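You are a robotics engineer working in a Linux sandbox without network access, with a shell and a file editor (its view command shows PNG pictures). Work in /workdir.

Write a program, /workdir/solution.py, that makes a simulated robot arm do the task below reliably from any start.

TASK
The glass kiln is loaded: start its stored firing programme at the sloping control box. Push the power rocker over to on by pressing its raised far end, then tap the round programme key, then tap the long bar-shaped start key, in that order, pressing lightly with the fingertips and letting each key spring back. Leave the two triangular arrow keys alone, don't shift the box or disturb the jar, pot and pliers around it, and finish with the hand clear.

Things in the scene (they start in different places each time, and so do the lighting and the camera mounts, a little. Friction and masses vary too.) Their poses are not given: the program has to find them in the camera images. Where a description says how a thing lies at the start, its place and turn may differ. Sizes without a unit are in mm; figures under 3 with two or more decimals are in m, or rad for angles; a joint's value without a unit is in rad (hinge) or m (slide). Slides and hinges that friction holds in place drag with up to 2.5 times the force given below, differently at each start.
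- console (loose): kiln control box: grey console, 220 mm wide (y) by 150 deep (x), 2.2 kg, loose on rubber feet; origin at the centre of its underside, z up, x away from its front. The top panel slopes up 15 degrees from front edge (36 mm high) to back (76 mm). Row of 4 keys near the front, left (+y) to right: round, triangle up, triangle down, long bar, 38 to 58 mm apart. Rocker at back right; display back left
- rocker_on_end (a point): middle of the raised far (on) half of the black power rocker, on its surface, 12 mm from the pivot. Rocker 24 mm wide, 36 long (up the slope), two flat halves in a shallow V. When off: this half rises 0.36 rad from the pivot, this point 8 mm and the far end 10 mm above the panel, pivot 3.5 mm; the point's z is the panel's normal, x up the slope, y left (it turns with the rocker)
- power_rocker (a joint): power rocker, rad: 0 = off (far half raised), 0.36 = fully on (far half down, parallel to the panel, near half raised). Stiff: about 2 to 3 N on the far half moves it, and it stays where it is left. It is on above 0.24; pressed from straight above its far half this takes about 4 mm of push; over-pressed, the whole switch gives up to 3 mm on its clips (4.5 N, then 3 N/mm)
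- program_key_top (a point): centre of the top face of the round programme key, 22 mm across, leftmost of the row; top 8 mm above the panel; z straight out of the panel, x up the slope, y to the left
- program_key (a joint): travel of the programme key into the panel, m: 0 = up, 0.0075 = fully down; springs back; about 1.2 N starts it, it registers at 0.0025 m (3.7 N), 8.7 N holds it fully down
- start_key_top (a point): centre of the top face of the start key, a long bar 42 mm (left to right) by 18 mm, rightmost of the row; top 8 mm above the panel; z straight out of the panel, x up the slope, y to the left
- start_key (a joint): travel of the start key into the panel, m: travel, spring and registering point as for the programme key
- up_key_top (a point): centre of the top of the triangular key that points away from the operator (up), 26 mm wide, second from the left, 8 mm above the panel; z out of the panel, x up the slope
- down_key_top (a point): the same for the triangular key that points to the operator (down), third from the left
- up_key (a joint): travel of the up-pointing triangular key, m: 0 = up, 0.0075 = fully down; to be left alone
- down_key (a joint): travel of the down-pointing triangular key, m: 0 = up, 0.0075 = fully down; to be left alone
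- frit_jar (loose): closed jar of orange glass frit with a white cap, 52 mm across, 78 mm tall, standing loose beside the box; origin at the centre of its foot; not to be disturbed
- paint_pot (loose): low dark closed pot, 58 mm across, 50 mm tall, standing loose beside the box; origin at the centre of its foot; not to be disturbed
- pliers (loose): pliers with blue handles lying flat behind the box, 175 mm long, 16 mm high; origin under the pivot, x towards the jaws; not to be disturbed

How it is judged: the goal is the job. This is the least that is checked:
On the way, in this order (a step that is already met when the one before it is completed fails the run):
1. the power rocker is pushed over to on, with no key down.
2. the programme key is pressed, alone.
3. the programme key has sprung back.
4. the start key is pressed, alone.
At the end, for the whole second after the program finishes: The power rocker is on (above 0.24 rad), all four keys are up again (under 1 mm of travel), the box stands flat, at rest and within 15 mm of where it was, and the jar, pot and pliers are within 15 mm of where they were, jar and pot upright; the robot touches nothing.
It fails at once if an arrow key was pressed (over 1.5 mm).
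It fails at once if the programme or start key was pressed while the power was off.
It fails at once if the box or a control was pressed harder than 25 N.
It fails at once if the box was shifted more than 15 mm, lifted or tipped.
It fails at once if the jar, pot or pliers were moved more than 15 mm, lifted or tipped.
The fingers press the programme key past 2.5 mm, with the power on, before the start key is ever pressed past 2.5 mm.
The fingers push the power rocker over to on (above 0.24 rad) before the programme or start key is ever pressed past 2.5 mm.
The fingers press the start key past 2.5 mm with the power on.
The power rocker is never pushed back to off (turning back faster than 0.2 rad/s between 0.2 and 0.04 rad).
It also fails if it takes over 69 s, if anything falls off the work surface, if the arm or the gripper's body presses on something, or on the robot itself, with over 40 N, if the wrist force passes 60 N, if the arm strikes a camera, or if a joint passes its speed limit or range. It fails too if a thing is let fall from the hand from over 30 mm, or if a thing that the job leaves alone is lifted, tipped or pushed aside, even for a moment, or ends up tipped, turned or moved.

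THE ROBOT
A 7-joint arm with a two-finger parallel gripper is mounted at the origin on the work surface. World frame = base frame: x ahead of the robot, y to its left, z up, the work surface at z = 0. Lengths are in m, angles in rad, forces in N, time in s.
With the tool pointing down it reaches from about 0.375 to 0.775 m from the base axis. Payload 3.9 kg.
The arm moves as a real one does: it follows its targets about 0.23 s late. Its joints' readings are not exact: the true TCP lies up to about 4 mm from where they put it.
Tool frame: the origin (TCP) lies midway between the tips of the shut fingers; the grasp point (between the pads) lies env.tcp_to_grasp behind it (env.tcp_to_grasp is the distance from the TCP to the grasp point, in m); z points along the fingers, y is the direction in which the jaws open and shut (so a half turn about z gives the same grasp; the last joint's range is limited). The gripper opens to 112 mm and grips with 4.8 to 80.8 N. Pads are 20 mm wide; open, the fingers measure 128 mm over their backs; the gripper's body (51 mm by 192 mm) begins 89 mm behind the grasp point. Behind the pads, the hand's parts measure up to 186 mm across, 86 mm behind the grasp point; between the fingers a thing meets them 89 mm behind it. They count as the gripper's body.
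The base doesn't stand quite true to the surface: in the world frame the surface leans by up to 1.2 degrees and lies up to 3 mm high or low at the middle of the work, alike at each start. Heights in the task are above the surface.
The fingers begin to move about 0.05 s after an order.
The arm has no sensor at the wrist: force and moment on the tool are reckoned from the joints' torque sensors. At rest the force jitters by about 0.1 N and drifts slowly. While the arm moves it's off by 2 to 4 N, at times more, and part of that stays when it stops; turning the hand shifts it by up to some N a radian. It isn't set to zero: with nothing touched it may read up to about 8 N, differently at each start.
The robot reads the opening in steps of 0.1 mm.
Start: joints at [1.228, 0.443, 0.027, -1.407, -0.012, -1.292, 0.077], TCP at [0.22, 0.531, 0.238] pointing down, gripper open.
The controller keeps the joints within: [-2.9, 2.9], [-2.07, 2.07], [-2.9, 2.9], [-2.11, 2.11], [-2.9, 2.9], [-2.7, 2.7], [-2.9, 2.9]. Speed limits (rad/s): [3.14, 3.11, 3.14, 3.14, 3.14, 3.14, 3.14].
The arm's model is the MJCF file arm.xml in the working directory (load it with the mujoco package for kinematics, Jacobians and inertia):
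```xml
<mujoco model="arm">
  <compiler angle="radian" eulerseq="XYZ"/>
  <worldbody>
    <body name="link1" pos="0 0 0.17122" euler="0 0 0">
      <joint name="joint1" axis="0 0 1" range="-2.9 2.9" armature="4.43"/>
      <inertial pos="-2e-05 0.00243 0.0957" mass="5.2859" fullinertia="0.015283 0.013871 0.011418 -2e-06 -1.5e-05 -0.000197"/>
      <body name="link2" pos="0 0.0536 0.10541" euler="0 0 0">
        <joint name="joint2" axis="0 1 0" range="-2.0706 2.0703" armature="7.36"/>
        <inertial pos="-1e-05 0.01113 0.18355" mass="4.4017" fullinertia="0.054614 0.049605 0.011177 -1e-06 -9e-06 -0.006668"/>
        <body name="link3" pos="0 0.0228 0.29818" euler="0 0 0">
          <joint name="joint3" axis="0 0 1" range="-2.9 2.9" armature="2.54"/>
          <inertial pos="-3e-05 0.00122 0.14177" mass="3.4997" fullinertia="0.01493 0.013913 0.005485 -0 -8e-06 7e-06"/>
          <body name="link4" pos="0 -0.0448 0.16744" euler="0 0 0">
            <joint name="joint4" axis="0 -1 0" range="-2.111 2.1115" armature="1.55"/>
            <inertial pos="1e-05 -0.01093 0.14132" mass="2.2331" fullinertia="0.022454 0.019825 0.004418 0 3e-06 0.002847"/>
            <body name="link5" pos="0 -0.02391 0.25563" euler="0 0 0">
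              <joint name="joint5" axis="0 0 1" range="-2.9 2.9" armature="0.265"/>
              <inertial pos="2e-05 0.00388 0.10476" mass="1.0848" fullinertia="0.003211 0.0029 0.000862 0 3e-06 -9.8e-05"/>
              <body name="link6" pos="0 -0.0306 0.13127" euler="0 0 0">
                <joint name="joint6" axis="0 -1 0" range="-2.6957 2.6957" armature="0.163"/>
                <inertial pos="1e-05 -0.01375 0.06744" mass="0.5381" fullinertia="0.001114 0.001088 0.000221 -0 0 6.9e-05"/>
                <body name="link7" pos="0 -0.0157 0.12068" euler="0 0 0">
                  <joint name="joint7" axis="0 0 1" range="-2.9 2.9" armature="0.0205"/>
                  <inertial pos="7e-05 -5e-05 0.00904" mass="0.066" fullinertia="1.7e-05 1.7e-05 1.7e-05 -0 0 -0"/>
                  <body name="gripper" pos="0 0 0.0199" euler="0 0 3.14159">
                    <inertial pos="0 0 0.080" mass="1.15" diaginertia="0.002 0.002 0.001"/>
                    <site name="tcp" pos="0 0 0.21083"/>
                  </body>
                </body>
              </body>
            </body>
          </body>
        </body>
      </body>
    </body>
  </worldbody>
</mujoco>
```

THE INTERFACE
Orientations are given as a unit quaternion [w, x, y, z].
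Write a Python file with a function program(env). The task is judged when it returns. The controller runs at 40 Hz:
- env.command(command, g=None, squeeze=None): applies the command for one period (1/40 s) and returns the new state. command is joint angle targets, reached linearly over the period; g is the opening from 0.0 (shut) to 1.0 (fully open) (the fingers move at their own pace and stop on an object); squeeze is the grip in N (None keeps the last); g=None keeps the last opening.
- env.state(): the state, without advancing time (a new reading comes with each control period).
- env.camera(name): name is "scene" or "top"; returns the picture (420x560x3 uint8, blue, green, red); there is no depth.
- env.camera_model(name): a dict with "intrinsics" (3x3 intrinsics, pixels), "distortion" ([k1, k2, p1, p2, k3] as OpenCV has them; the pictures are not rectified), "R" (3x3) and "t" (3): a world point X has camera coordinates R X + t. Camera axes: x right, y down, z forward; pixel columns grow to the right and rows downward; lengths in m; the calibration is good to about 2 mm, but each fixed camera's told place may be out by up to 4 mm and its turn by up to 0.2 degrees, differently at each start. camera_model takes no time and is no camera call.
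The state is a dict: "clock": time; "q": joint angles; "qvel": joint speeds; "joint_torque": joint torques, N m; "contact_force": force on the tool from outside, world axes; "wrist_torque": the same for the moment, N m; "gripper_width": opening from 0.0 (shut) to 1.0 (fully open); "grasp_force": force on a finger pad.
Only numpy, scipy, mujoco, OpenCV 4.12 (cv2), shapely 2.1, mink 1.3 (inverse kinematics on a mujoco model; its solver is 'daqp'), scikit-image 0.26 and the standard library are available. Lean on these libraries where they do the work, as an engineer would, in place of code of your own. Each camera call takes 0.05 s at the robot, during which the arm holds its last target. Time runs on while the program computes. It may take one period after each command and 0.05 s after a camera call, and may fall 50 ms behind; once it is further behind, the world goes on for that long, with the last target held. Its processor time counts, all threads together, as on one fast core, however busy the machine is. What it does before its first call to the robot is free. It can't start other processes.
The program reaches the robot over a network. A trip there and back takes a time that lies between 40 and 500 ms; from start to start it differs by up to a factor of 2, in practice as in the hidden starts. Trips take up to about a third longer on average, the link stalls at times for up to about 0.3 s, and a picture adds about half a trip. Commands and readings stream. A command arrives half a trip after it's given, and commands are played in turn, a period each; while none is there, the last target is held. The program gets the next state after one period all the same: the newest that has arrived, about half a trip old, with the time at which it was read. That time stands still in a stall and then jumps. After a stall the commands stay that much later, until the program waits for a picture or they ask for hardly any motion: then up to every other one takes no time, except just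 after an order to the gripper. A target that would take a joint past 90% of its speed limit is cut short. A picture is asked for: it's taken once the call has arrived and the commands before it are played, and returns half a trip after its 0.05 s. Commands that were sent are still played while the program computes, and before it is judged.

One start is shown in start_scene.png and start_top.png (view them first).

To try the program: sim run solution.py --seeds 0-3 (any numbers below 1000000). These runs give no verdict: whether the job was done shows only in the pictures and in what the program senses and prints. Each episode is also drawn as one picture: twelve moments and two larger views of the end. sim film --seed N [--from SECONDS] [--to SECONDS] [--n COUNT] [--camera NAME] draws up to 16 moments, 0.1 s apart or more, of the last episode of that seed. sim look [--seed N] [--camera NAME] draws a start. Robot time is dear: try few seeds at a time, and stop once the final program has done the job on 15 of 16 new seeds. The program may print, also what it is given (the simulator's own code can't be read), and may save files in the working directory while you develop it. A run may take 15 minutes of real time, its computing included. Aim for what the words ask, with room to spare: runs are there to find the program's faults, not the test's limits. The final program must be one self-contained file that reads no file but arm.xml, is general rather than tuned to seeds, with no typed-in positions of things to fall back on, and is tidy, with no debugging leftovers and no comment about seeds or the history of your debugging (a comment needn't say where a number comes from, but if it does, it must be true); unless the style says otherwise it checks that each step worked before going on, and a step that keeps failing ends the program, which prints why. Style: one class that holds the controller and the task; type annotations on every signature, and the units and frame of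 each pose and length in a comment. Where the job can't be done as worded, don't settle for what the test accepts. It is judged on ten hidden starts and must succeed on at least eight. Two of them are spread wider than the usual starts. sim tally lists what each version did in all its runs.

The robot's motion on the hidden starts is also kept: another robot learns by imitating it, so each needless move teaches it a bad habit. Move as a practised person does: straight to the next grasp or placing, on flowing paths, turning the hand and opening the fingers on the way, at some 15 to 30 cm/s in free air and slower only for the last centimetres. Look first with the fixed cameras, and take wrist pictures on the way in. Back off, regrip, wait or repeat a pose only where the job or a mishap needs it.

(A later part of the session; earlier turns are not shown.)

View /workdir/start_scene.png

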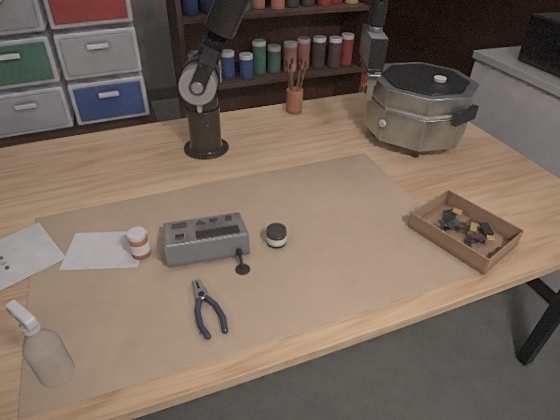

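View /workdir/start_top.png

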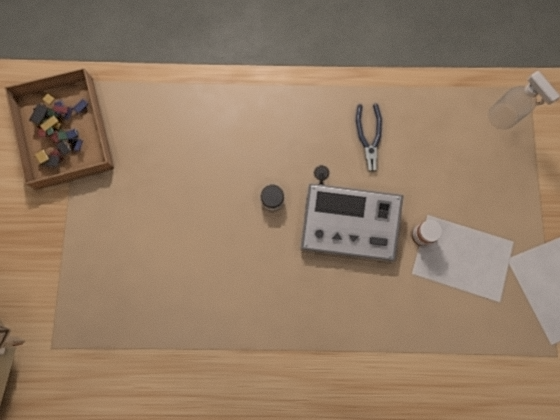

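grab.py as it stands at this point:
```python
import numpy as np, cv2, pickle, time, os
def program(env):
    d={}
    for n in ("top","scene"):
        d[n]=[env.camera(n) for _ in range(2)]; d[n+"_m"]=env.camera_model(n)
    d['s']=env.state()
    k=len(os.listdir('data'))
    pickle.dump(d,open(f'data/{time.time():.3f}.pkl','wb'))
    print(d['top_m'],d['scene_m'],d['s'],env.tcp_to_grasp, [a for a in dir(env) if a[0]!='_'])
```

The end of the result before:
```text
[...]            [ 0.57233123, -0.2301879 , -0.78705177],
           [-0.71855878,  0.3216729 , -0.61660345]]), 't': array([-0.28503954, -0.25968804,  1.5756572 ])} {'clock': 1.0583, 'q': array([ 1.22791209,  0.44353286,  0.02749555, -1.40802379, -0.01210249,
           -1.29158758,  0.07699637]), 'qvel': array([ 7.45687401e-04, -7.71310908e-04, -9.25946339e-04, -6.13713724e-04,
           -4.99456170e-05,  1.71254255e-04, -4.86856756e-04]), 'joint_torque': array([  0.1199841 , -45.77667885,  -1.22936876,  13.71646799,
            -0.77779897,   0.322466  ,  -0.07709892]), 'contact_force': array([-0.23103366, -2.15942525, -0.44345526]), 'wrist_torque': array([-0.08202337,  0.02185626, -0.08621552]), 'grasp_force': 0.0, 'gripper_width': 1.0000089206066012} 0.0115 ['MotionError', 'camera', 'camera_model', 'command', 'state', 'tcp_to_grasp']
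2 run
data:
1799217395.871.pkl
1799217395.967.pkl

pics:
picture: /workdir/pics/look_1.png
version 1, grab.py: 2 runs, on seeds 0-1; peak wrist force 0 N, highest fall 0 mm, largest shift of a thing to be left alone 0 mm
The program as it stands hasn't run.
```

```bash
cd /workdir; sed -i '/print/d' grab.py; sim run grab.py --seeds 2-7 | grep seed; python -c "
import cv2;print(cv2.imread('pics/look_1.png').shape)"
cat > mont.py <<'E'
import pickle,glob,cv2,numpy as np
D=[pickle.load(open(f,'rb')) for f in sorted(glob.glob('data/*.pkl'))]
for n in('top','scene'):
    ims=[d[n][0] for d in D]
    cv2.imwrite(f'pics/m_{n}.png',np.vstack([np.hstack(ims[i:i+4]) for i in (0,4)]))
for d in D:
    for n in('top','scene'):
        m=d[n+'_m'];print(n,-m['R'].T@m['t'],d['s']['clock'],(d[n][0].astype(float)-d[n][1]).std())
E
python mont.py
```

View /workdir/pics/m_top.png

View /workdir/pics/m_scene.png

```text
seed 2: ran (2.4 s)
seed 3: ran (2.24 s)
seed 4: ran (2.28 s)
seed 5: ran (2.17 s)
seed 6: ran (2.11 s)
seed 7: ran (2.15 s)
(420, 560, 3)
top [0.30842506 0.03749345 1.20885095] 1.0583 2.835266387259745
scene [ 1.39345127 -0.3048303   0.77249795] 1.0583 2.896099052225328
top [0.32333224 0.02801077 1.18597916] 1.0917 2.835410927419601
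scene [ 1.39172468 -0.28337126  0.80928689] 1.0917 3.019516615339202
top [0.31811867 0.05535843 1.21213577] 1.025 3.184803454066851
scene [ 1.41160636 -0.27864527  0.79699767] 1.025 2.9432576944629734
top [0.31729262 0.0501156  1.20033503] 0.8167 3.212727880527796
scene [ 1.39702814 -0.29664308  0.79576652] 0.8167 2.934356984761266
top [0.33138756 0.03841843 1.21314585] 0.8833 2.8520691339544326
scene [ 1.41018502 -0.29455265  0.79790165] 0.8833 2.5090865844497845
top [0.30909392 0.02461961 1.21292134] 0.9167 3.0124719947550833
scene [ 1.40795974 -0.26883595  0.79622023] 0.9167 3.089940953913663
top [0.3453475  0.02360816 1.2007689 ] 0.7583 3.290438500693446
scene [ 1.39287661 -0.29074776  0.80199648] 0.7583 2.814872443309727
top [0.30563303 0.02936696 1.19224311] 0.8 2.7914798857197702
scene [ 1.38630024 -0.30164606  0.77126554] 0.8 2.7178423303977928
```

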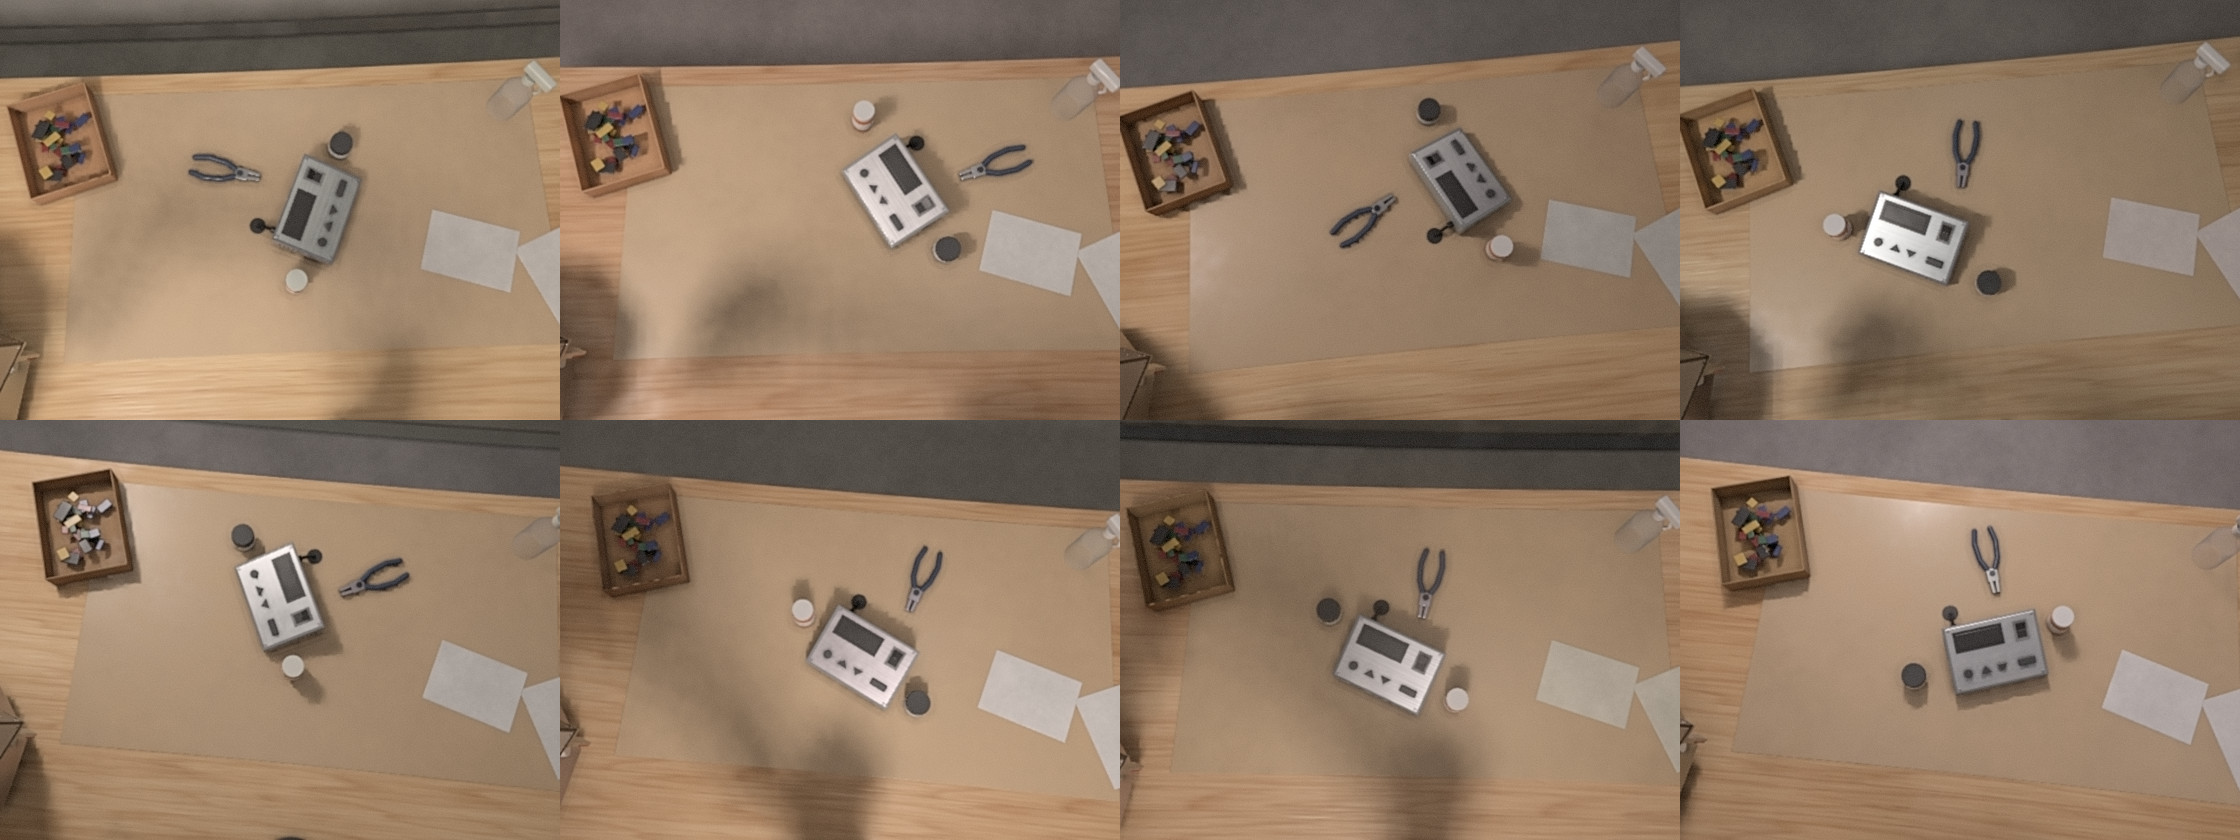

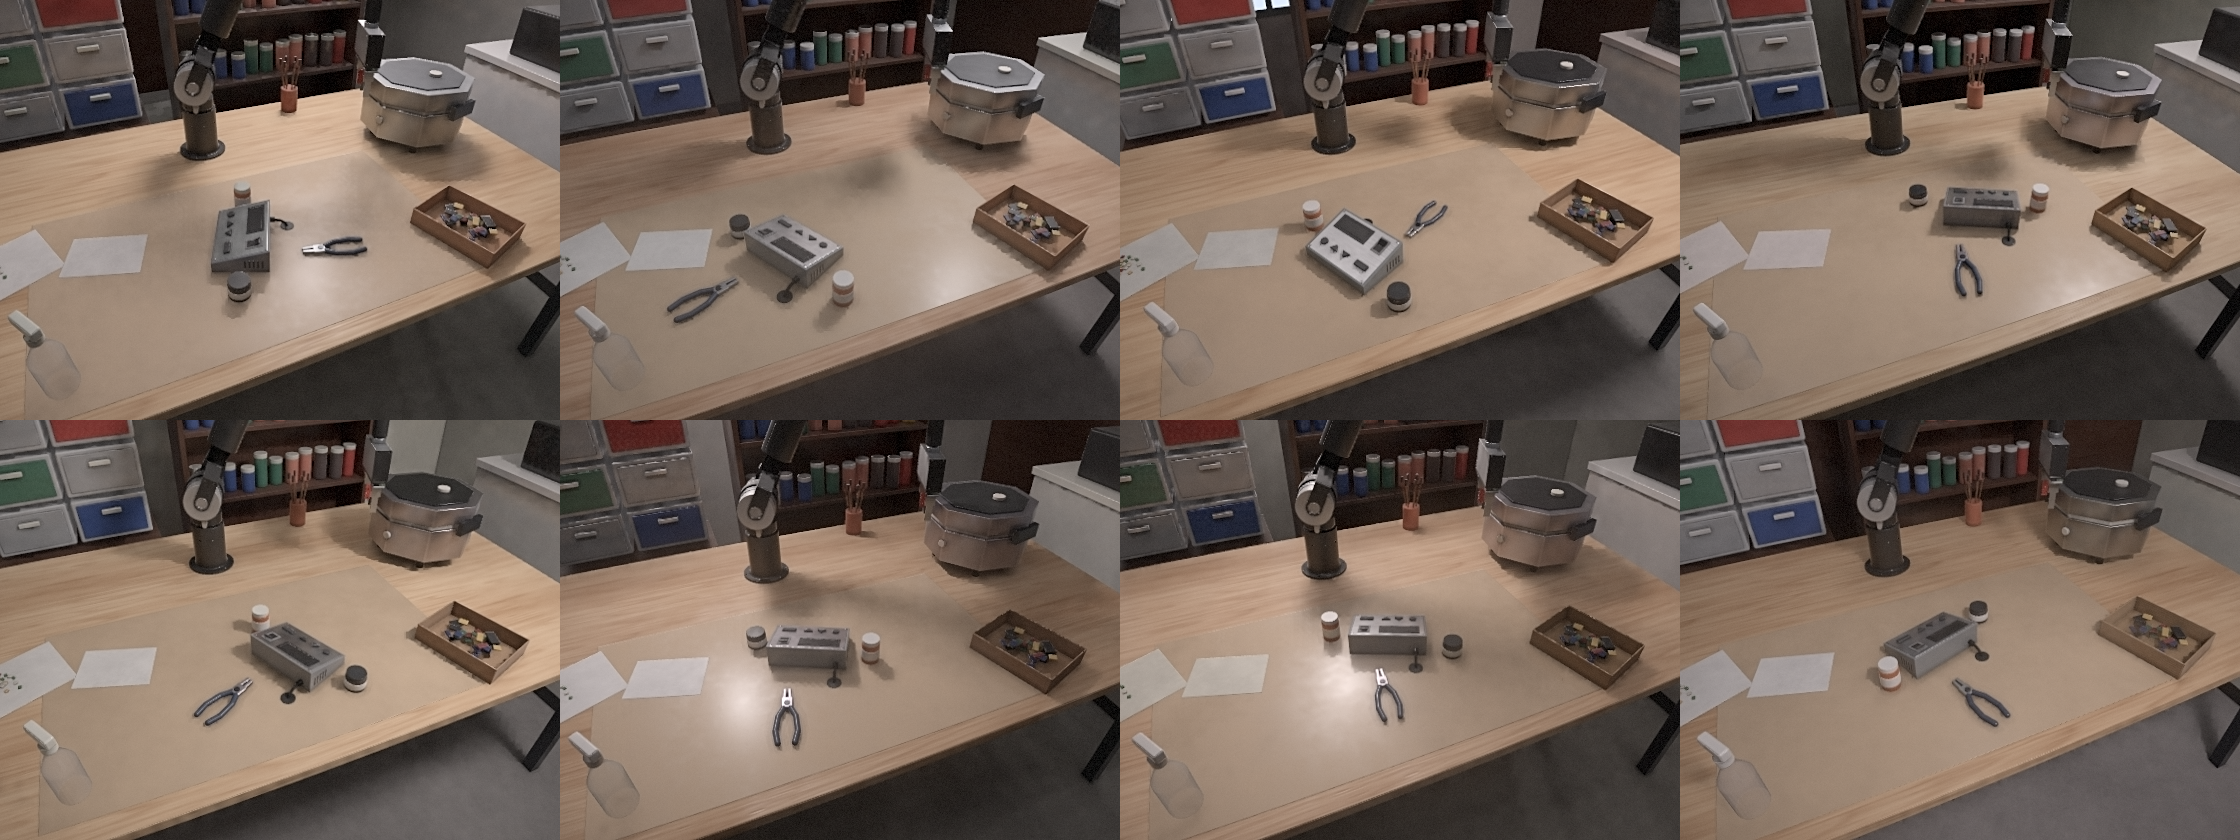

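```bash
cd /workdir; cat > mont2.py <<'E'
import pickle,glob,cv2,numpy as np
D=[pickle.load(open(f,'rb')) for f in sorted(glob.glob('data/*.pkl'))]
C={'top':[(316,210),(336,191),(341,180),(234,238),(281,177),(302,237),(270,244),(316,232)],'scene':[(241,237),(234,250),(234,250),(301,207),(297,237),(248,226),(268,214),(250,222)]}
for n in C:
    ims=[cv2.resize(d[n][0][y-70:y+70,x-70:x+70],None,fx=3.5,fy=3.5,interpolation=cv2.INTER_CUBIC) for d,(x,y) in zip(D,C[n])]
    cv2.imwrite(f'pics/m_{n}.png',np.vstack([np.hstack(ims[i:i+4]) for i in (0,4)]))
E
python mont2.py
```

View /workdir/pics/m_top.png

View /workdir/pics/m_scene.png

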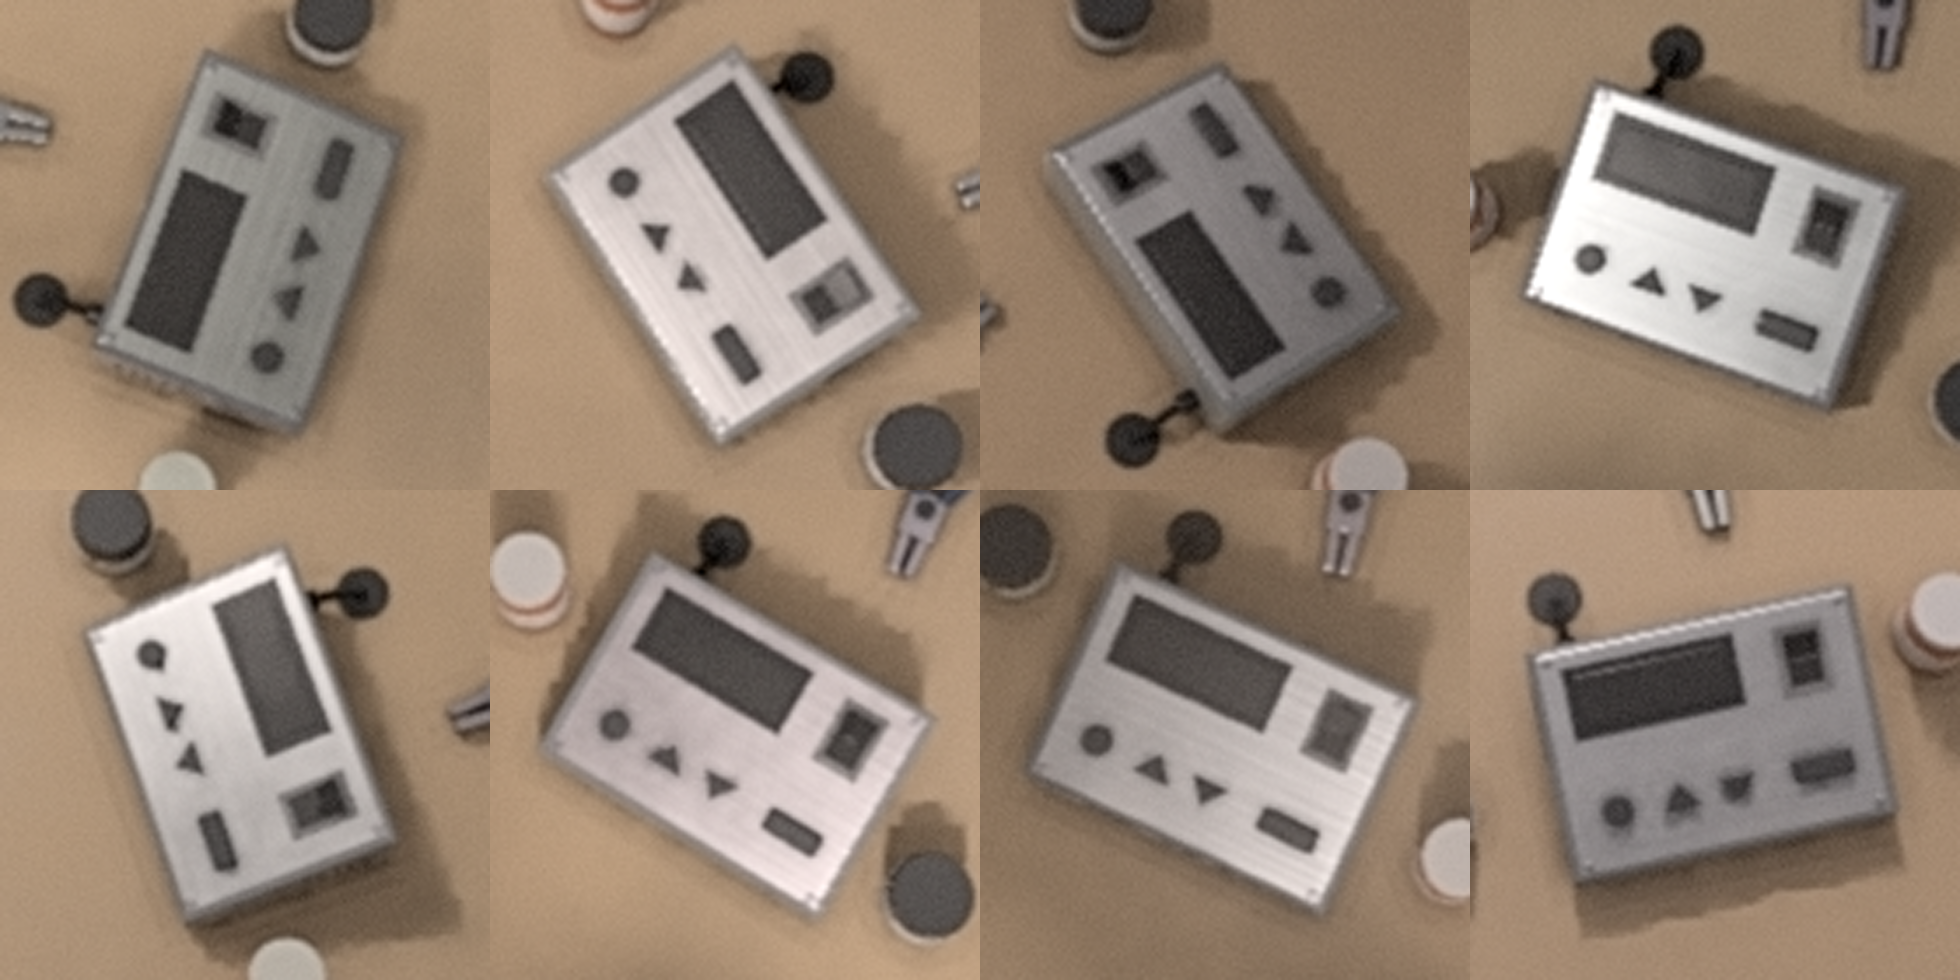

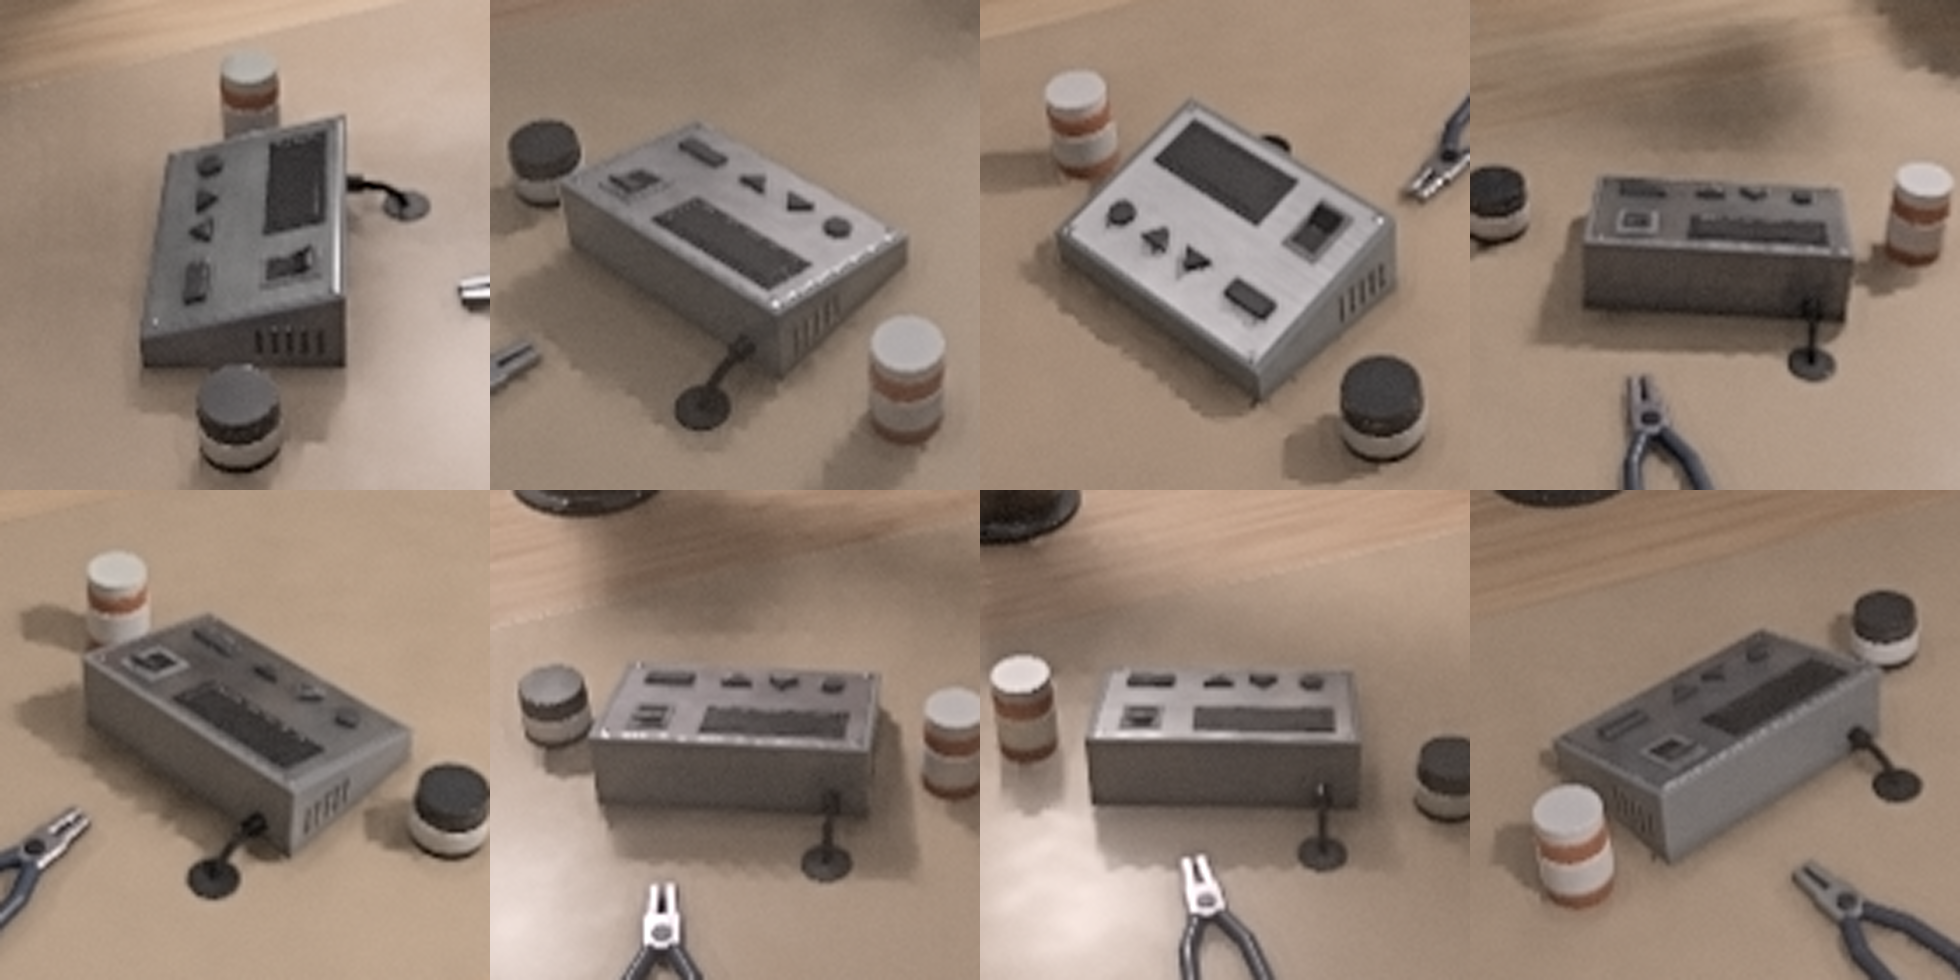

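```bash
cd /workdir; cat > rect.py <<'E'
import pickle,glob,cv2,numpy as np
from scipy.optimize import least_squares
from scipy.spatial.transform import Rotation as Ro
D=[pickle.load(open(f,'rb')) for f in sorted(glob.glob('data/*.pkl'))]
C=[(316,210),(336,191),(341,180),(234,238),(281,177),(302,237),(270,244),(316,232)]
# round, bar, rocker, display in montage px
P=[[(267,356),(334,170),(240,124),(187,261)],[(624,182),(738,354),(832,296),(751,169)],[(1328,292),(1214,129),(1128,173),(1211,295)],[(1590,259),(1787,331),(1826,226),(1685,173)],
[(152,654),(218,842),(318,804),(271,667)],[(614,724),(792,832),(851,739),(722,660)],[(1096,740),(1288,831),(1339,730),(1200,663)],[(1617,811),(1823,767),(1803,659),(1655,687)]]
def proj(m,X): return cv2.projectPoints(X.reshape(-1,3),cv2.Rodrigues(m['R'])[0],m['t'],m['intrinsics'],m['distortion'])[0].reshape(X.shape[:-1]+(2,))
def W(p,L): return L@Ro.from_euler('ZY',[p[2],-np.radians(15)]).as_matrix().T+[p[0],p[1],.056]
U=[(np.array(P[i])-[i%4*490,i//4*490]+.5)/3.5-.5+np.array(C[i])-70 for i in range(8)]
def res(v):
    L=np.c_[np.r_[[-.04,.074],v[:6]].reshape(4,2),[.008,.008,.002,.001]]
    return np.r_[np.concatenate([(proj(D[i]['top_m'],W(v[6+3*i:9+3*i],L))-U[i]).ravel() for i in range(8)]),(L[1,0]+.04)*1e4]
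v0=np.r_[-.04,-.065,.035,-.07,.035,.035,np.concatenate([[.55,0,y] for y in (1.2,-1,2.1,-.3,-1.2,-.5,-.4,.2)])]
r=least_squares(res,v0);print(r.x[:6],r.fun.std(),r.x[6:].reshape(-1,3))
gx,gy=np.meshgrid(np.arange(100,-100.1,-.25),np.arange(130,-130.1,-.25),indexing='ij')
out=[]
for h in (0,.008):
  ims=[]
  for i in range(8):
    uv=proj(D[i]['top_m'],W(r.x[6+3*i:9+3*i],np.dstack([gx/1e3,gy/1e3,gx*0+h]))).astype('f4')
    ims.append(cv2.remap((D[i]['top'][0]/2+D[i]['top'][1]/2).astype('f4'),uv[...,0],uv[...,1],cv2.INTER_CUBIC))
  a=np.mean(ims,0).clip(0,255).astype('u1')
  for k in range(0,1041,40): cv2.line(a,(k,0),(k,10+10*(k==520)),(0,0,255))
  for k in range(0,801,40): cv2.line(a,(0,k),(10+10*(k==400),k),(0,0,255))
  out.append(a)
cv2.imwrite('pics/avg.png',np.hstack(out));np.save('p0.npy',r.x[6:].reshape(-1,3))
E
python rect.py
```

View /workdir/pics/avg.png

```text
[-0.04000013 -0.06386204  0.03171318 -0.06599769  0.03309241  0.03404285] 0.22654437288346405 [[ 5.64969831e-01 -2.90061980e-02  1.16909296e+00]
 [ 6.06172331e-01 -8.73465309e-02 -1.03838669e+00]
 [ 6.31860259e-01 -1.00292033e-01  2.04657497e+00]
 [ 5.03489573e-01  1.59239943e-01 -4.46169972e-01]
 [ 6.23181774e-01  7.57761874e-02 -1.14172440e+00]
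 [ 5.06861561e-01  1.02293458e-03 -4.66598597e-01]
 [ 4.89282859e-01  6.27286768e-02 -4.18469095e-01]
 [ 5.20390856e-01 -1.98668572e-02  3.07662769e-01]]
```

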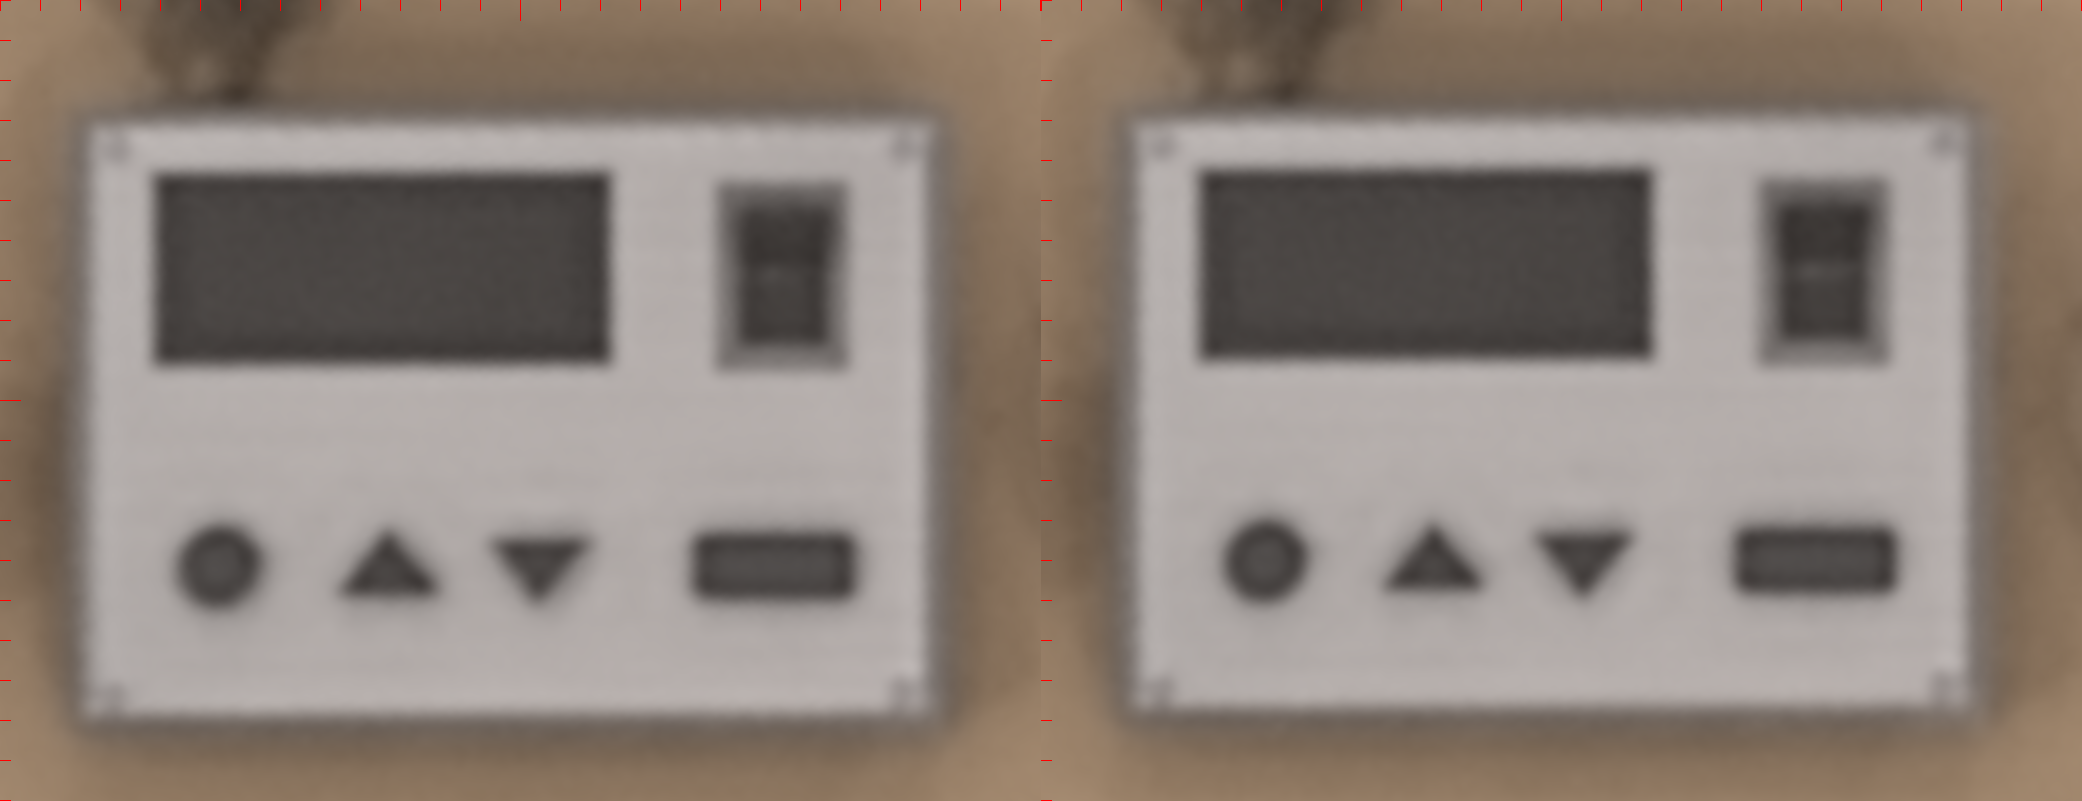

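```bash
cd /workdir; cat > fit.py <<'E'
import pickle,glob,cv2,numpy as np,time
from scipy.optimize import least_squares
from scipy.spatial.transform import Rotation as Ro
D=[pickle.load(open(f,'rb')) for f in sorted(glob.glob('data/*.pkl'))]
P0=np.load('p0.npy')
def proj(m,X): return cv2.projectPoints(X.reshape(-1,3),cv2.Rodrigues(m['R'])[0],m['t'],m['intrinsics'],m['distortion'])[0].reshape(X.shape[:-1]+(2,))
def RR(p): return Ro.from_euler('ZY',[p[2],-np.radians(15)]).as_matrix()
def rays(m,uv):
    n=cv2.undistortPoints(uv.reshape(-1,1,2).astype(float),m['intrinsics'],m['distortion'])[:,0]
    return -m['R'].T@m['t'],np.c_[n,np.ones(len(n))]@m['R']
L0=dict(kx=-36,y0=72,y1=30,y2=-8,y3=-66,dx=37.5,dy=32,dw=24,dl=57,dh=2,rx=35.5,ry=-68,bw=23.5,bl=16.5,bh=2,tri=10,kh=8)
def render(o,d,p,L,blur):
    R=RR(p);o=(o-[p[0],p[1],.056])@R*1e3;d=d@R
    def at(h): s=(h-o[2])/d[:,2];return o[0]+s*d[:,0],o[1]+s*d[:,1]
    sx=blur*np.linalg.norm(o)*np.sqrt(1+(o[0]/o[2])**2);sy=blur*np.linalg.norm(o)*np.sqrt(1+(o[1]/o[2])**2)
    S=lambda v:.5+.5*np.tanh(v)
    def box(h,cx,cy,a,b): x,y=at(h);return S((a-abs(x-cx))/sx)*S((b-abs(y-cy))/sy)
    ks=[]
    for h in (L['kh'],2):
        x,y=at(h);x=x-L['kx'];s=(sx+sy)/2
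        k=S((11-np.hypot(x,y-L['y0']))/s)+box(h,L['kx'],L['y3'],9,21)
        for sg,yy in((1,L['y1']),(-1,L['y2'])):
            k=k+S((sg*x+9)/sx)*S((L['tri']-sg*x-abs(y-yy)*1.5)/1.8/s)
        ks.append(k)
    disp=box(L['dh'],L['dx'],L['dy'],L['dw'],L['dl']);bez=box(L['bh'],L['rx'],L['ry'],L['bw'],L['bl'])
    near=box(3.5,L['rx']-9,L['ry'],9,12);far=box(7,L['rx']+8.5,L['ry'],8.5,12)
    x,y=at(0);x=x/100;y=y/100;bg=1-np.maximum(*ks)-disp-bez
    return np.c_[bg,bg*x,bg*y,bg*x*y,bg*x*x,bg*y*y,ks[0],np.maximum(*ks)-ks[0],disp,bez,near,far]
def prep(d,n,p):
    m=d[n+'_m'];g=np.mean([cv2.cvtColor(i,cv2.COLOR_BGR2GRAY) for i in d[n][:1]],0)
    c=np.array([[a,b,0] for a,b in((-.058,-.095),(-.058,.098),(.068,.098),(.068,-.095))])@RR(p).T+[p[0],p[1],.056]
    M=np.zeros(g.shape,'u1');cv2.fillConvexPoly(M,np.round(proj(m,c)).astype('i4'),1);v,u=np.nonzero(M)
    return *rays(m,np.c_[u,v]),g[v,u],.8/m['intrinsics'][0,0],u,v
def res(p,pr,L):
    A=render(pr[0],pr[1],p,L,pr[3]);return (A@np.linalg.lstsq(A,pr[2],rcond=None)[0]-pr[2])/pr[2].std()
if __name__=='__main__':
  PR=[];PP=[]
  for d,p in zip(D,P0):
    p=p+np.r_[(RR(p)@[-.0045,.0025,0])[:2],0]
    for n in('top','scene'):
        q=p
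        for it in range(2):
            pr=prep(d,n,q);r=least_squares(res,q,args=(pr,L0),x_scale=[.001,.001,.01]);q=r.x
        PR.append(pr);PP.append(q);print(n,(q*[1e3,1e3,57.3]).round(1),((q-p)*[1e3,1e3,57.3]).round(1),r.fun.std().round(2));p=q
  K=[k for k in L0 if k not in('kx','y0','kh')]
  def f(v):
    L={**L0,**dict(zip(K,v))};return np.concatenate([res(q,pr,L) for q,pr in zip(v[len(K):].reshape(-1,3),PR)])
  r=least_squares(f,np.r_[[L0[k] for k in K],np.ravel(PP)],x_scale='jac',max_nfev=6);print(dict(zip(K,r.x.round(1).tolist())))
  Q=r.x[len(K):].reshape(-1,2,3);print(((Q[:,1]-Q[:,0])*[1e3,1e3,57.3]).round(1))
  m=D[0]['scene_m']
  for uv,z in(((380,142),0.02),((412,150),0),((363,95),.15),((420,75),.2)):
    o,dd=rays(m,np.array([uv]));print(o+dd*(z-o[2])/dd[0,2])
E
time python fit.py
```

```text
top [561.4 -31.9  67.6] [0.4 0.2 0.6] 0.16
scene [572.  -40.8  67.7] [10.7 -9.   0.1] 0.31
top [605.9 -82.2 -59.5] [-0.2  0.1 -0. ] 0.14
scene [599.1 -82.8 -59.3] [-6.8 -0.6  0.3] 0.29
top [ 631.8 -105.1  117.2] [ 0.2  0.2 -0.1] 0.18
scene [ 632.5 -104.4  117.4] [0.7 0.7 0.2] 0.21
top [500.9 162.6 -25.6] [ 0.2 -0.8 -0. ] 0.16
scene [500.5 161.5 -24.5] [-0.4 -1.1  1.1] 0.46
top [623.1  80.4 -65.4] [-0.6 -0.4  0. ] 0.17
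scene [626.5  80.1 -65.3] [ 3.4 -0.2  0.1] 0.45
top [504.1   4.8 -26.5] [ 0.  -0.5  0.2] 0.14
scene [503.8   6.1 -25.9] [-0.3  1.3  0.6] 0.37
top [486.8  67.  -23.7] [0.4 0.2 0.2] 0.15
scene [489.4  67.7 -23.5] [2.6 0.7 0.3] 0.32
top [515.9 -19.   18.1] [ 0.4 -0.2  0.5] 0.22
scene [518.7 -17.1  19.3] [2.7 1.9 1.1] 0.45
{'y1': 30.0, 'y2': -7.5, 'y3': -65.5, 'dx': 37.7, 'dy': 32.3, 'dw': 24.3, 'dl': 57.4, 'dh': 1.8, 'rx': 36.2, 'ry': -67.5, 'bw': 23.8, 'bl': 16.6, 'bh': 1.7, 'tri': 12.0}
[[10.4 -8.8  0.2]
 [-7.  -0.4  0.2]
 [ 0.5  0.9  0.2]
 [-0.6 -1.1  1.1]
 [ 3.2 -0.   0.1]
 [-0.7  1.5  0.6]
 [ 2.3  0.9  0.2]
 [ 2.7  1.8  1.3]]
[[0.23300024 0.64191085 0.02      ]]
[[0.30177589 0.74763104 0.        ]]
[[0.07627066 0.64344776 0.15      ]]
[[0.07405532 0.91499958 0.2       ]]

real	0m8.010s
user	0m24.560s
sys	0m0.355s
```

```bash
cd /workdir; cat > head.py <<'E'
"""Start the kiln's firing programme: power rocker on, programme key, start key.

Frames
  world  the robot's base frame: x ahead, y left, z up.
  panel  origin in the middle of the console's sloping top: x up the slope, y left, z out of it.
  tool   origin between the shut fingertips, z along the fingers, y the way the jaws open.
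Lengths are in m, angles in rad, forces in N and times in s unless a comment says otherwise.
"""
from __future__ import annotations

from typing import Any

import cv2
import mink
import mujoco
import numpy as np
from scipy.optimize import least_squares
from scipy.spatial.transform import Rotation

Array = np.ndarray

PERIOD = 1 / 40  # s

# The console. Places and sizes are in m in the panel frame; the layout was measured in pictures.
SLOPE = np.radians(15)
PANEL_HEIGHT = 0.056  # m, the panel's origin above the work surface
PANEL_HALF = (0.0776, 0.110)
KEY_ROW, KEY_TOP = -0.036, 0.008  # x of the row of keys, z of their tops
PROGRAMME_Y, UP_Y, DOWN_Y, START_Y = 0.072, 0.030, -0.008, -0.066
ROCKER_X, ROCKER_Y = 0.036, -0.068  # the pivot
DISPLAY = (0.038, 0.032, 0.024, 0.057)  # centre x, y and half sizes x, y
BEZEL = (ROCKER_X, ROCKER_Y, 0.0238, 0.0166)  # the rocker's frame, likewise


class KilnStarter:
    """Finds the console with the fixed cameras and works its controls with the shut fingertips."""

    def __init__(self, env: Any) -> None:
        self.env = env
        self.model = mujoco.MjModel.from_xml_path("arm.xml")
        self.data = mujoco.MjData(self.model)
        self.ik = mink.Configuration(self.model)
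        self.tool_task = mink.FrameTask("tcp", "site", position_cost=1.0, orientation_cost=0.5)
        self.posture_task = mink.PostureTask(self.model, cost=[0, 0, 3e-3, 0, 0, 0, 0])
        self.limits = [mink.ConfigurationLimit(self.model)]
        self.cameras = {name: env.camera_model(name) for name in ("top", "scene")}
        self.state = env.state()
        self.ik.update(self.state["q"])
        self.posture_task.set_target(self.state["q"])

    # ------------------------------------------------------------------ cameras

    def project(self, name: str, points: Array) -> Array:
        """Pixels (..., 2) at which a camera sees points (..., 3; m, world)."""
        cam = self.cameras[name]
        local = points @ cam["R"].T + cam["t"]
        flat = local[..., :2] / local[..., 2:]
        flat = flat * (1 + cam["distortion"][0] * np.sum(flat**2, axis=-1, keepdims=True))
        return flat @ cam["intrinsics"][:2, :2].T + cam["intrinsics"][:2, 2]

    def rays(self, name: str, pixels: Array) -> tuple[Array, Array]:
        """A camera's place (m, world) and the directions (n, 3; world) of its pixels (n, 2)."""
        cam = self.cameras[name]
        flat = cv2.undistortPoints(pixels[:, None].astype(float), cam["intrinsics"], cam["distortion"])[:, 0]
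        return -cam["R"].T @ cam["t"], np.c_[flat, np.ones(len(flat))] @ cam["R"]

    @staticmethod
    def panel_axes(yaw: float) -> Array:
        """The panel's axes (columns, world) when the console is turned by yaw (rad, about world z)."""
        return Rotation.from_euler("ZY", [yaw, -SLOPE]).as_matrix()

    @staticmethod
    def panel_layers(eye: Array, sight: Array, blur: float) -> Array:
        """How much of each ray is taken up by the keys' tops, their sides, the display, the bezel
        and the rocker's halves (n, 6). eye: m, panel; sight: (n, 3), panel; blur: rad."""
        soft_x, soft_y = blur * np.linalg.norm(eye) * np.hypot(1, eye[:2] / eye[2])
        soft = (soft_x + soft_y) / 2

        def step(value: Array) -> Array:
            return 0.5 + 0.5 * np.tanh(value)

        def hit(height: float) -> Array:
            return eye[:2, None] + sight[:, :2].T * (height - eye[2]) / sight[:, 2]

        def oblong(height: float, cx: float, cy: float, half_x: float, half_y: float) -> Array:
            x, y = hit(height)
            return step((half_x - abs(x - cx)) / soft_x) * step((half_y - abs(y - cy)) / soft_y)

        def keys(height: float) -> Array:
            x, y = hit(height)
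            cover = step((0.011 - np.hypot(x - KEY_ROW, y - PROGRAMME_Y)) / soft)
            for sign, centre in ((1, UP_Y), (-1, DOWN_Y)):
                along = sign * (x - KEY_ROW)
                cover += step((along + 0.009) / soft_x) * step((0.012 - along - 1.5 * abs(y - centre)) / (1.8 * soft))
            return cover + oblong(height, KEY_ROW, START_Y, 0.009, 0.021)

        tops = keys(KEY_TOP)
        return np.c_[tops, np.maximum(keys(0.002) - tops, 0), oblong(0.002, *DISPLAY), oblong(0.002, *BEZEL),
                     oblong(0.0035, ROCKER_X - 0.009, ROCKER_Y, 0.009, 0.012),
                     oblong(0.007, ROCKER_X + 0.0085, ROCKER_Y, 0.0085, 0.012)]

    def search_panel(self, grey: Array) -> Array:
        """The rough pose (x, y in m, yaw in rad; world) of the panel in the top camera's picture."""
        cell, half = 0.004, 32  # m per cell of the plan view; cells from a template's middle to its edge
        xs, ys = np.arange(0.15, 0.98, cell), np.arange(-0.60, 0.60, cell)  # m, world: all the arm can reach
        grid = np.stack([*np.meshgrid(xs, ys, indexing="ij"), np.full((len(xs), len(ys)), PANEL_HEIGHT)], -1)
        plan = cv2.remap(cv2.GaussianBlur(grey, (0, 0), 1.0), self.project("top", grid).astype(np.float32), None,
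                         cv2.INTER_LINEAR, borderMode=cv2.BORDER_REPLICATE)
        plan = np.log(plan + 10)
        plan = np.minimum(plan - cv2.morphologyEx(plan, cv2.MORPH_CLOSE, np.ones((17, 17))), 0).clip(-0.6)

        span = np.arange(-half, half + 1) * cell
        x, y = (a.ravel() for a in np.meshgrid(span / np.cos(SLOPE), span, indexing="ij"))
        layers = self.panel_layers(np.array([0, 0, 1.0]), np.c_[x, y, -np.ones_like(x)], cell)
        dark = layers[:, :4] @ [2.0, 2.0, 0.6, 1.0]
        inside = (abs(x) < PANEL_HALF[0] - 0.008) & (abs(y) < PANEL_HALF[1] - 0.008)
        template = (inside * (dark[inside].mean() - dark)).reshape(len(span), -1).astype(np.float32)

        best, pose = -np.inf, np.zeros(3)
        for degrees in range(-180, 180, 6):
            turned = cv2.warpAffine(template, cv2.getRotationMatrix2D((half, half), degrees, 1), template.shape)
            _, score, _, (col, row) = cv2.minMaxLoc(cv2.matchTemplate(plan, turned, cv2.TM_CCORR))
            if score > best:
                best, pose = score, np.array([xs[row + half], ys[col + half], np.radians(degrees)])
        return pose

    def fit_panel(self, name: str, grey: Array, pose: Array) -> tuple[Array, float]:
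        """Refine the panel's pose (x, y in m, yaw in rad; world, at its nominal height) in one picture.
        Also returns the share of the panel's contrast that the fit leaves unexplained."""
        corners = np.array([[-0.058, -0.097, 0], [-0.058, 0.097, 0], [0.068, 0.097, 0], [0.068, -0.097, 0]])  # m, panel
        pixel = 1 / self.cameras[name]["intrinsics"][0, 0]  # rad

        def misfit(guess: Array, eye: Array, sight: Array, seen: Array, blur: float) -> Array:
            axes = self.panel_axes(guess[2])
            eye, sight = (eye - [*guess[:2], PANEL_HEIGHT]) @ axes, sight @ axes
            layers = self.panel_layers(eye, sight, blur)
            x, y = 10 * (eye[:2, None] - sight[:, :2].T * eye[2] / sight[:, 2])
            shading = np.c_[np.ones_like(x), x, y, x * y, x * x, y * y]
            basis = np.c_[layers, shading * (1 - layers[:, :4].sum(1, keepdims=True))]
            shades = np.linalg.solve(basis.T @ basis + 1e-6 * np.eye(basis.shape[1]), basis.T @ seen)
            return (basis @ shades - seen) / seen.std()

        for blur in (1.6 * pixel, 0.8 * pixel):
            outline = self.project(name, corners @ self.panel_axes(pose[2]).T + [*pose[:2], PANEL_HEIGHT])
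            rows, cols = np.nonzero(cv2.fillConvexPoly(np.zeros(grey.shape, np.uint8), outline.round().astype(np.int32), 1))
            fit = least_squares(misfit, pose, x_scale=[0.001, 0.001, 0.01], ftol=1e-3, max_nfev=12,
                                args=(*self.rays(name, np.c_[cols, rows]), grey[rows, cols], blur))
            pose = fit.x
        return pose, float(fit.fun.std())

    # ------------------------------------------------------------------ arm

    def tool_pose(self, q: Array) -> tuple[Array, Array]:
        """The TCP's place (m, world) and the tool's axes (columns, world) at joint angles q (rad)."""
        self.data.qpos[:] = q
        mujoco.mj_kinematics(self.model, self.data)
        site = self.data.site("tcp")
        return site.xpos.copy(), site.xmat.reshape(3, 3).copy()

    def send(self, place: Array, axes: Array) -> None:
        """Command the TCP to place (m, world) and the tool to axes (world) for one period, fingers shut."""
        self.tool_task.set_target(mink.SE3.from_rotation_and_translation(mink.SO3.from_matrix(axes), place))
        for _ in range(2):
            speed = mink.solve_ik(self.ik, [self.tool_task, self.posture_task], PERIOD, "daqp", 1e-5, limits=self.limits)
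            self.ik.integrate_inplace(speed, PERIOD)
        self.state = self.env.command(self.ik.q, g=0.0)
E
cat > t_vis.py <<'E'
import pickle,glob,time,numpy as np,cv2
from head import *
class Env:
    def __init__(s,d): s.d=d
    def camera_model(s,n): return s.d[n+'_m']
    def state(s): return s.d['s']
for f in sorted(glob.glob('data/*.pkl')):
    d=pickle.load(open(f,'rb'));k=KilnStarter(Env(d));G=lambda n:cv2.cvtColor(d[n][0],6).astype('f4')
    t=time.process_time();p=k.search_panel(G('top'));t1=time.process_time();a,e=k.fit_panel('top',G('top'),p);b,e2=k.fit_panel('scene',G('scene'),a)
    print(*[(v*[1e3,1e3,57.3]).round(1) for v in(p,a,b-a)],round(e,2),round(e2,2),round(t1-t,2),round(time.process_time()-t1,2))
E
OMP_NUM_THREADS=1 OPENBLAS_NUM_THREADS=1 python t_vis.py
cat head.py > ex1.py; cat >> ex1.py <<'E'
import pickle,time
def program(env):
    k=KilnStarter(env); log=[];pics=[]
    def snap():
        a=env.camera('top');b=env.camera('scene');pics.append((a,b,env.state(),k.ik.q))
    snap();g=cv2.cvtColor(pics[0][0],6).astype('f4')
    p,e=k.fit_panel('top',g,k.search_panel(g));A=k.panel_axes(p[2]);O=np.r_[p[:2],.056]
    cur=list(k.tool_pose(k.state['q']))
    c=[A@Rotation.from_euler('ZX',[i*np.pi,np.pi]).as_matrix() for i in range(2)]
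    R=min(c,key=lambda r:Rotation.from_matrix(r@cur[1].T).magnitude())
    def send(x,r,tag):
        k.send(x,r);log.append((tag,x,k.tool_pose(k.state['q'])[0],k.state))
    def go(L,T,tag='m'):
        x=O+A@L;rv=Rotation.from_matrix(R@cur[1].T).as_rotvec();n=int(T*40)
        for i in range(1,n+1):
            s=i/n;s=s**3*(10-15*s+6*s*s);send(cur[0]+s*(x-cur[0]),Rotation.from_rotvec(rv*s).as_matrix()@cur[1],tag)
        cur[:]=x,R
    def hold(T,tag='h'):
        for i in range(int(T*40)): send(*cur,tag)
    def press(tag,F,zmin):
        f0=np.mean([l[3]['contact_force'] for l in log[-8:]],0)
        while (k.state['contact_force']-f0)@A[:,2]<F and (cur[0]-O)@A[:,2]>zmin:
            cur[0]=cur[0]-A[:,2]*.004/40;send(*cur,tag)
        hold(.8,tag)
    go([.054,-.068,.025],3.5);hold(1);snap()
    press('r',9,-.004);snap()
    go([.054,-.068,.03],.6);go([-.036,.072,.022],1.2);hold(1);snap();press('p',4.5,-.004)
    go([-.036,.072,.03],.6);go([-.036,-.066,.022],1.2);hold(1);snap();press('s',4.5,-.004)
    go([-.036,-.066,.1],1);hold(.5);snap();go([-.036,.25,.15],1.5);hold(.5);snap()
    pickle.dump((log,pics,k.cameras,O,A),open(f'ex_{time.time():.2f}.pkl','wb'))
E
sim run ex1.py --seeds 2-3; ls . pics
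```

```text
[562. -32.  66.] [561.3 -32.2  67.6] [10.6 -8.9  0.1] 0.15 0.3 0.04 0.07
[606. -80. -60.] [605.6 -82.1 -59.4] [-6.7 -0.6  0.2] 0.14 0.29 0.03 0.07
[ 634. -104.  114.] [ 632.  -105.4  117.3] [0.8 0.8 0.2] 0.17 0.19 0.03 0.07
[498. 164. -24.] [500.6 162.7 -25.5] [-0.5 -1.1  1. ] 0.17 0.46 0.03 0.06
[622.  80. -66.] [622.9  80.6 -65.3] [3.3 0.2 0.1] 0.16 0.45 0.03 0.06
[502.   4. -24.] [503.9   4.9 -26.4] [-0.3  1.4  0.6] 0.13 0.36 0.03 0.06
[486.  68. -24.] [486.5  67.1 -23.6] [2.7 0.7 0.3] 0.14 0.31 0.03 0.06
[514. -20.  18.] [515.5 -19.1  18.2] [3.1 1.8 1.1] 0.2 0.46 0.03 0.06
seed 2: ran (40.56 s, 0.09 s of it while the program computed)
  peaks (forces smoothed over 0.04 s; joint_speed as a share of its limit): {'wrist_N': 12.41, 'joint_speed': 0.45}
seed 3: ran (37.34 s, 0.14 s of it while the program computed)
  peaks (forces smoothed over 0.04 s; joint_speed as a share of its limit): {'wrist_N': 16.32, 'joint_speed': 0.87}
seed 2 drawn, picture: /workdir/pics/film_10_2.png
seed 3 drawn, picture: /workdir/pics/film_10_3.png
2 run
.:
arm.xml
data
ex1.py
ex_1799217636.68.pkl
ex_1799217637.83.pkl
fit.py
grab.py
head.py
mont.py
mont2.py
p0.npy
pics
rect.py
start_scene.png
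start_top.png
t_vis.py

pics:
avg.png
film_10_2.png
film_10_3.png
look_1.png
m_scene.png
m_top.png
```

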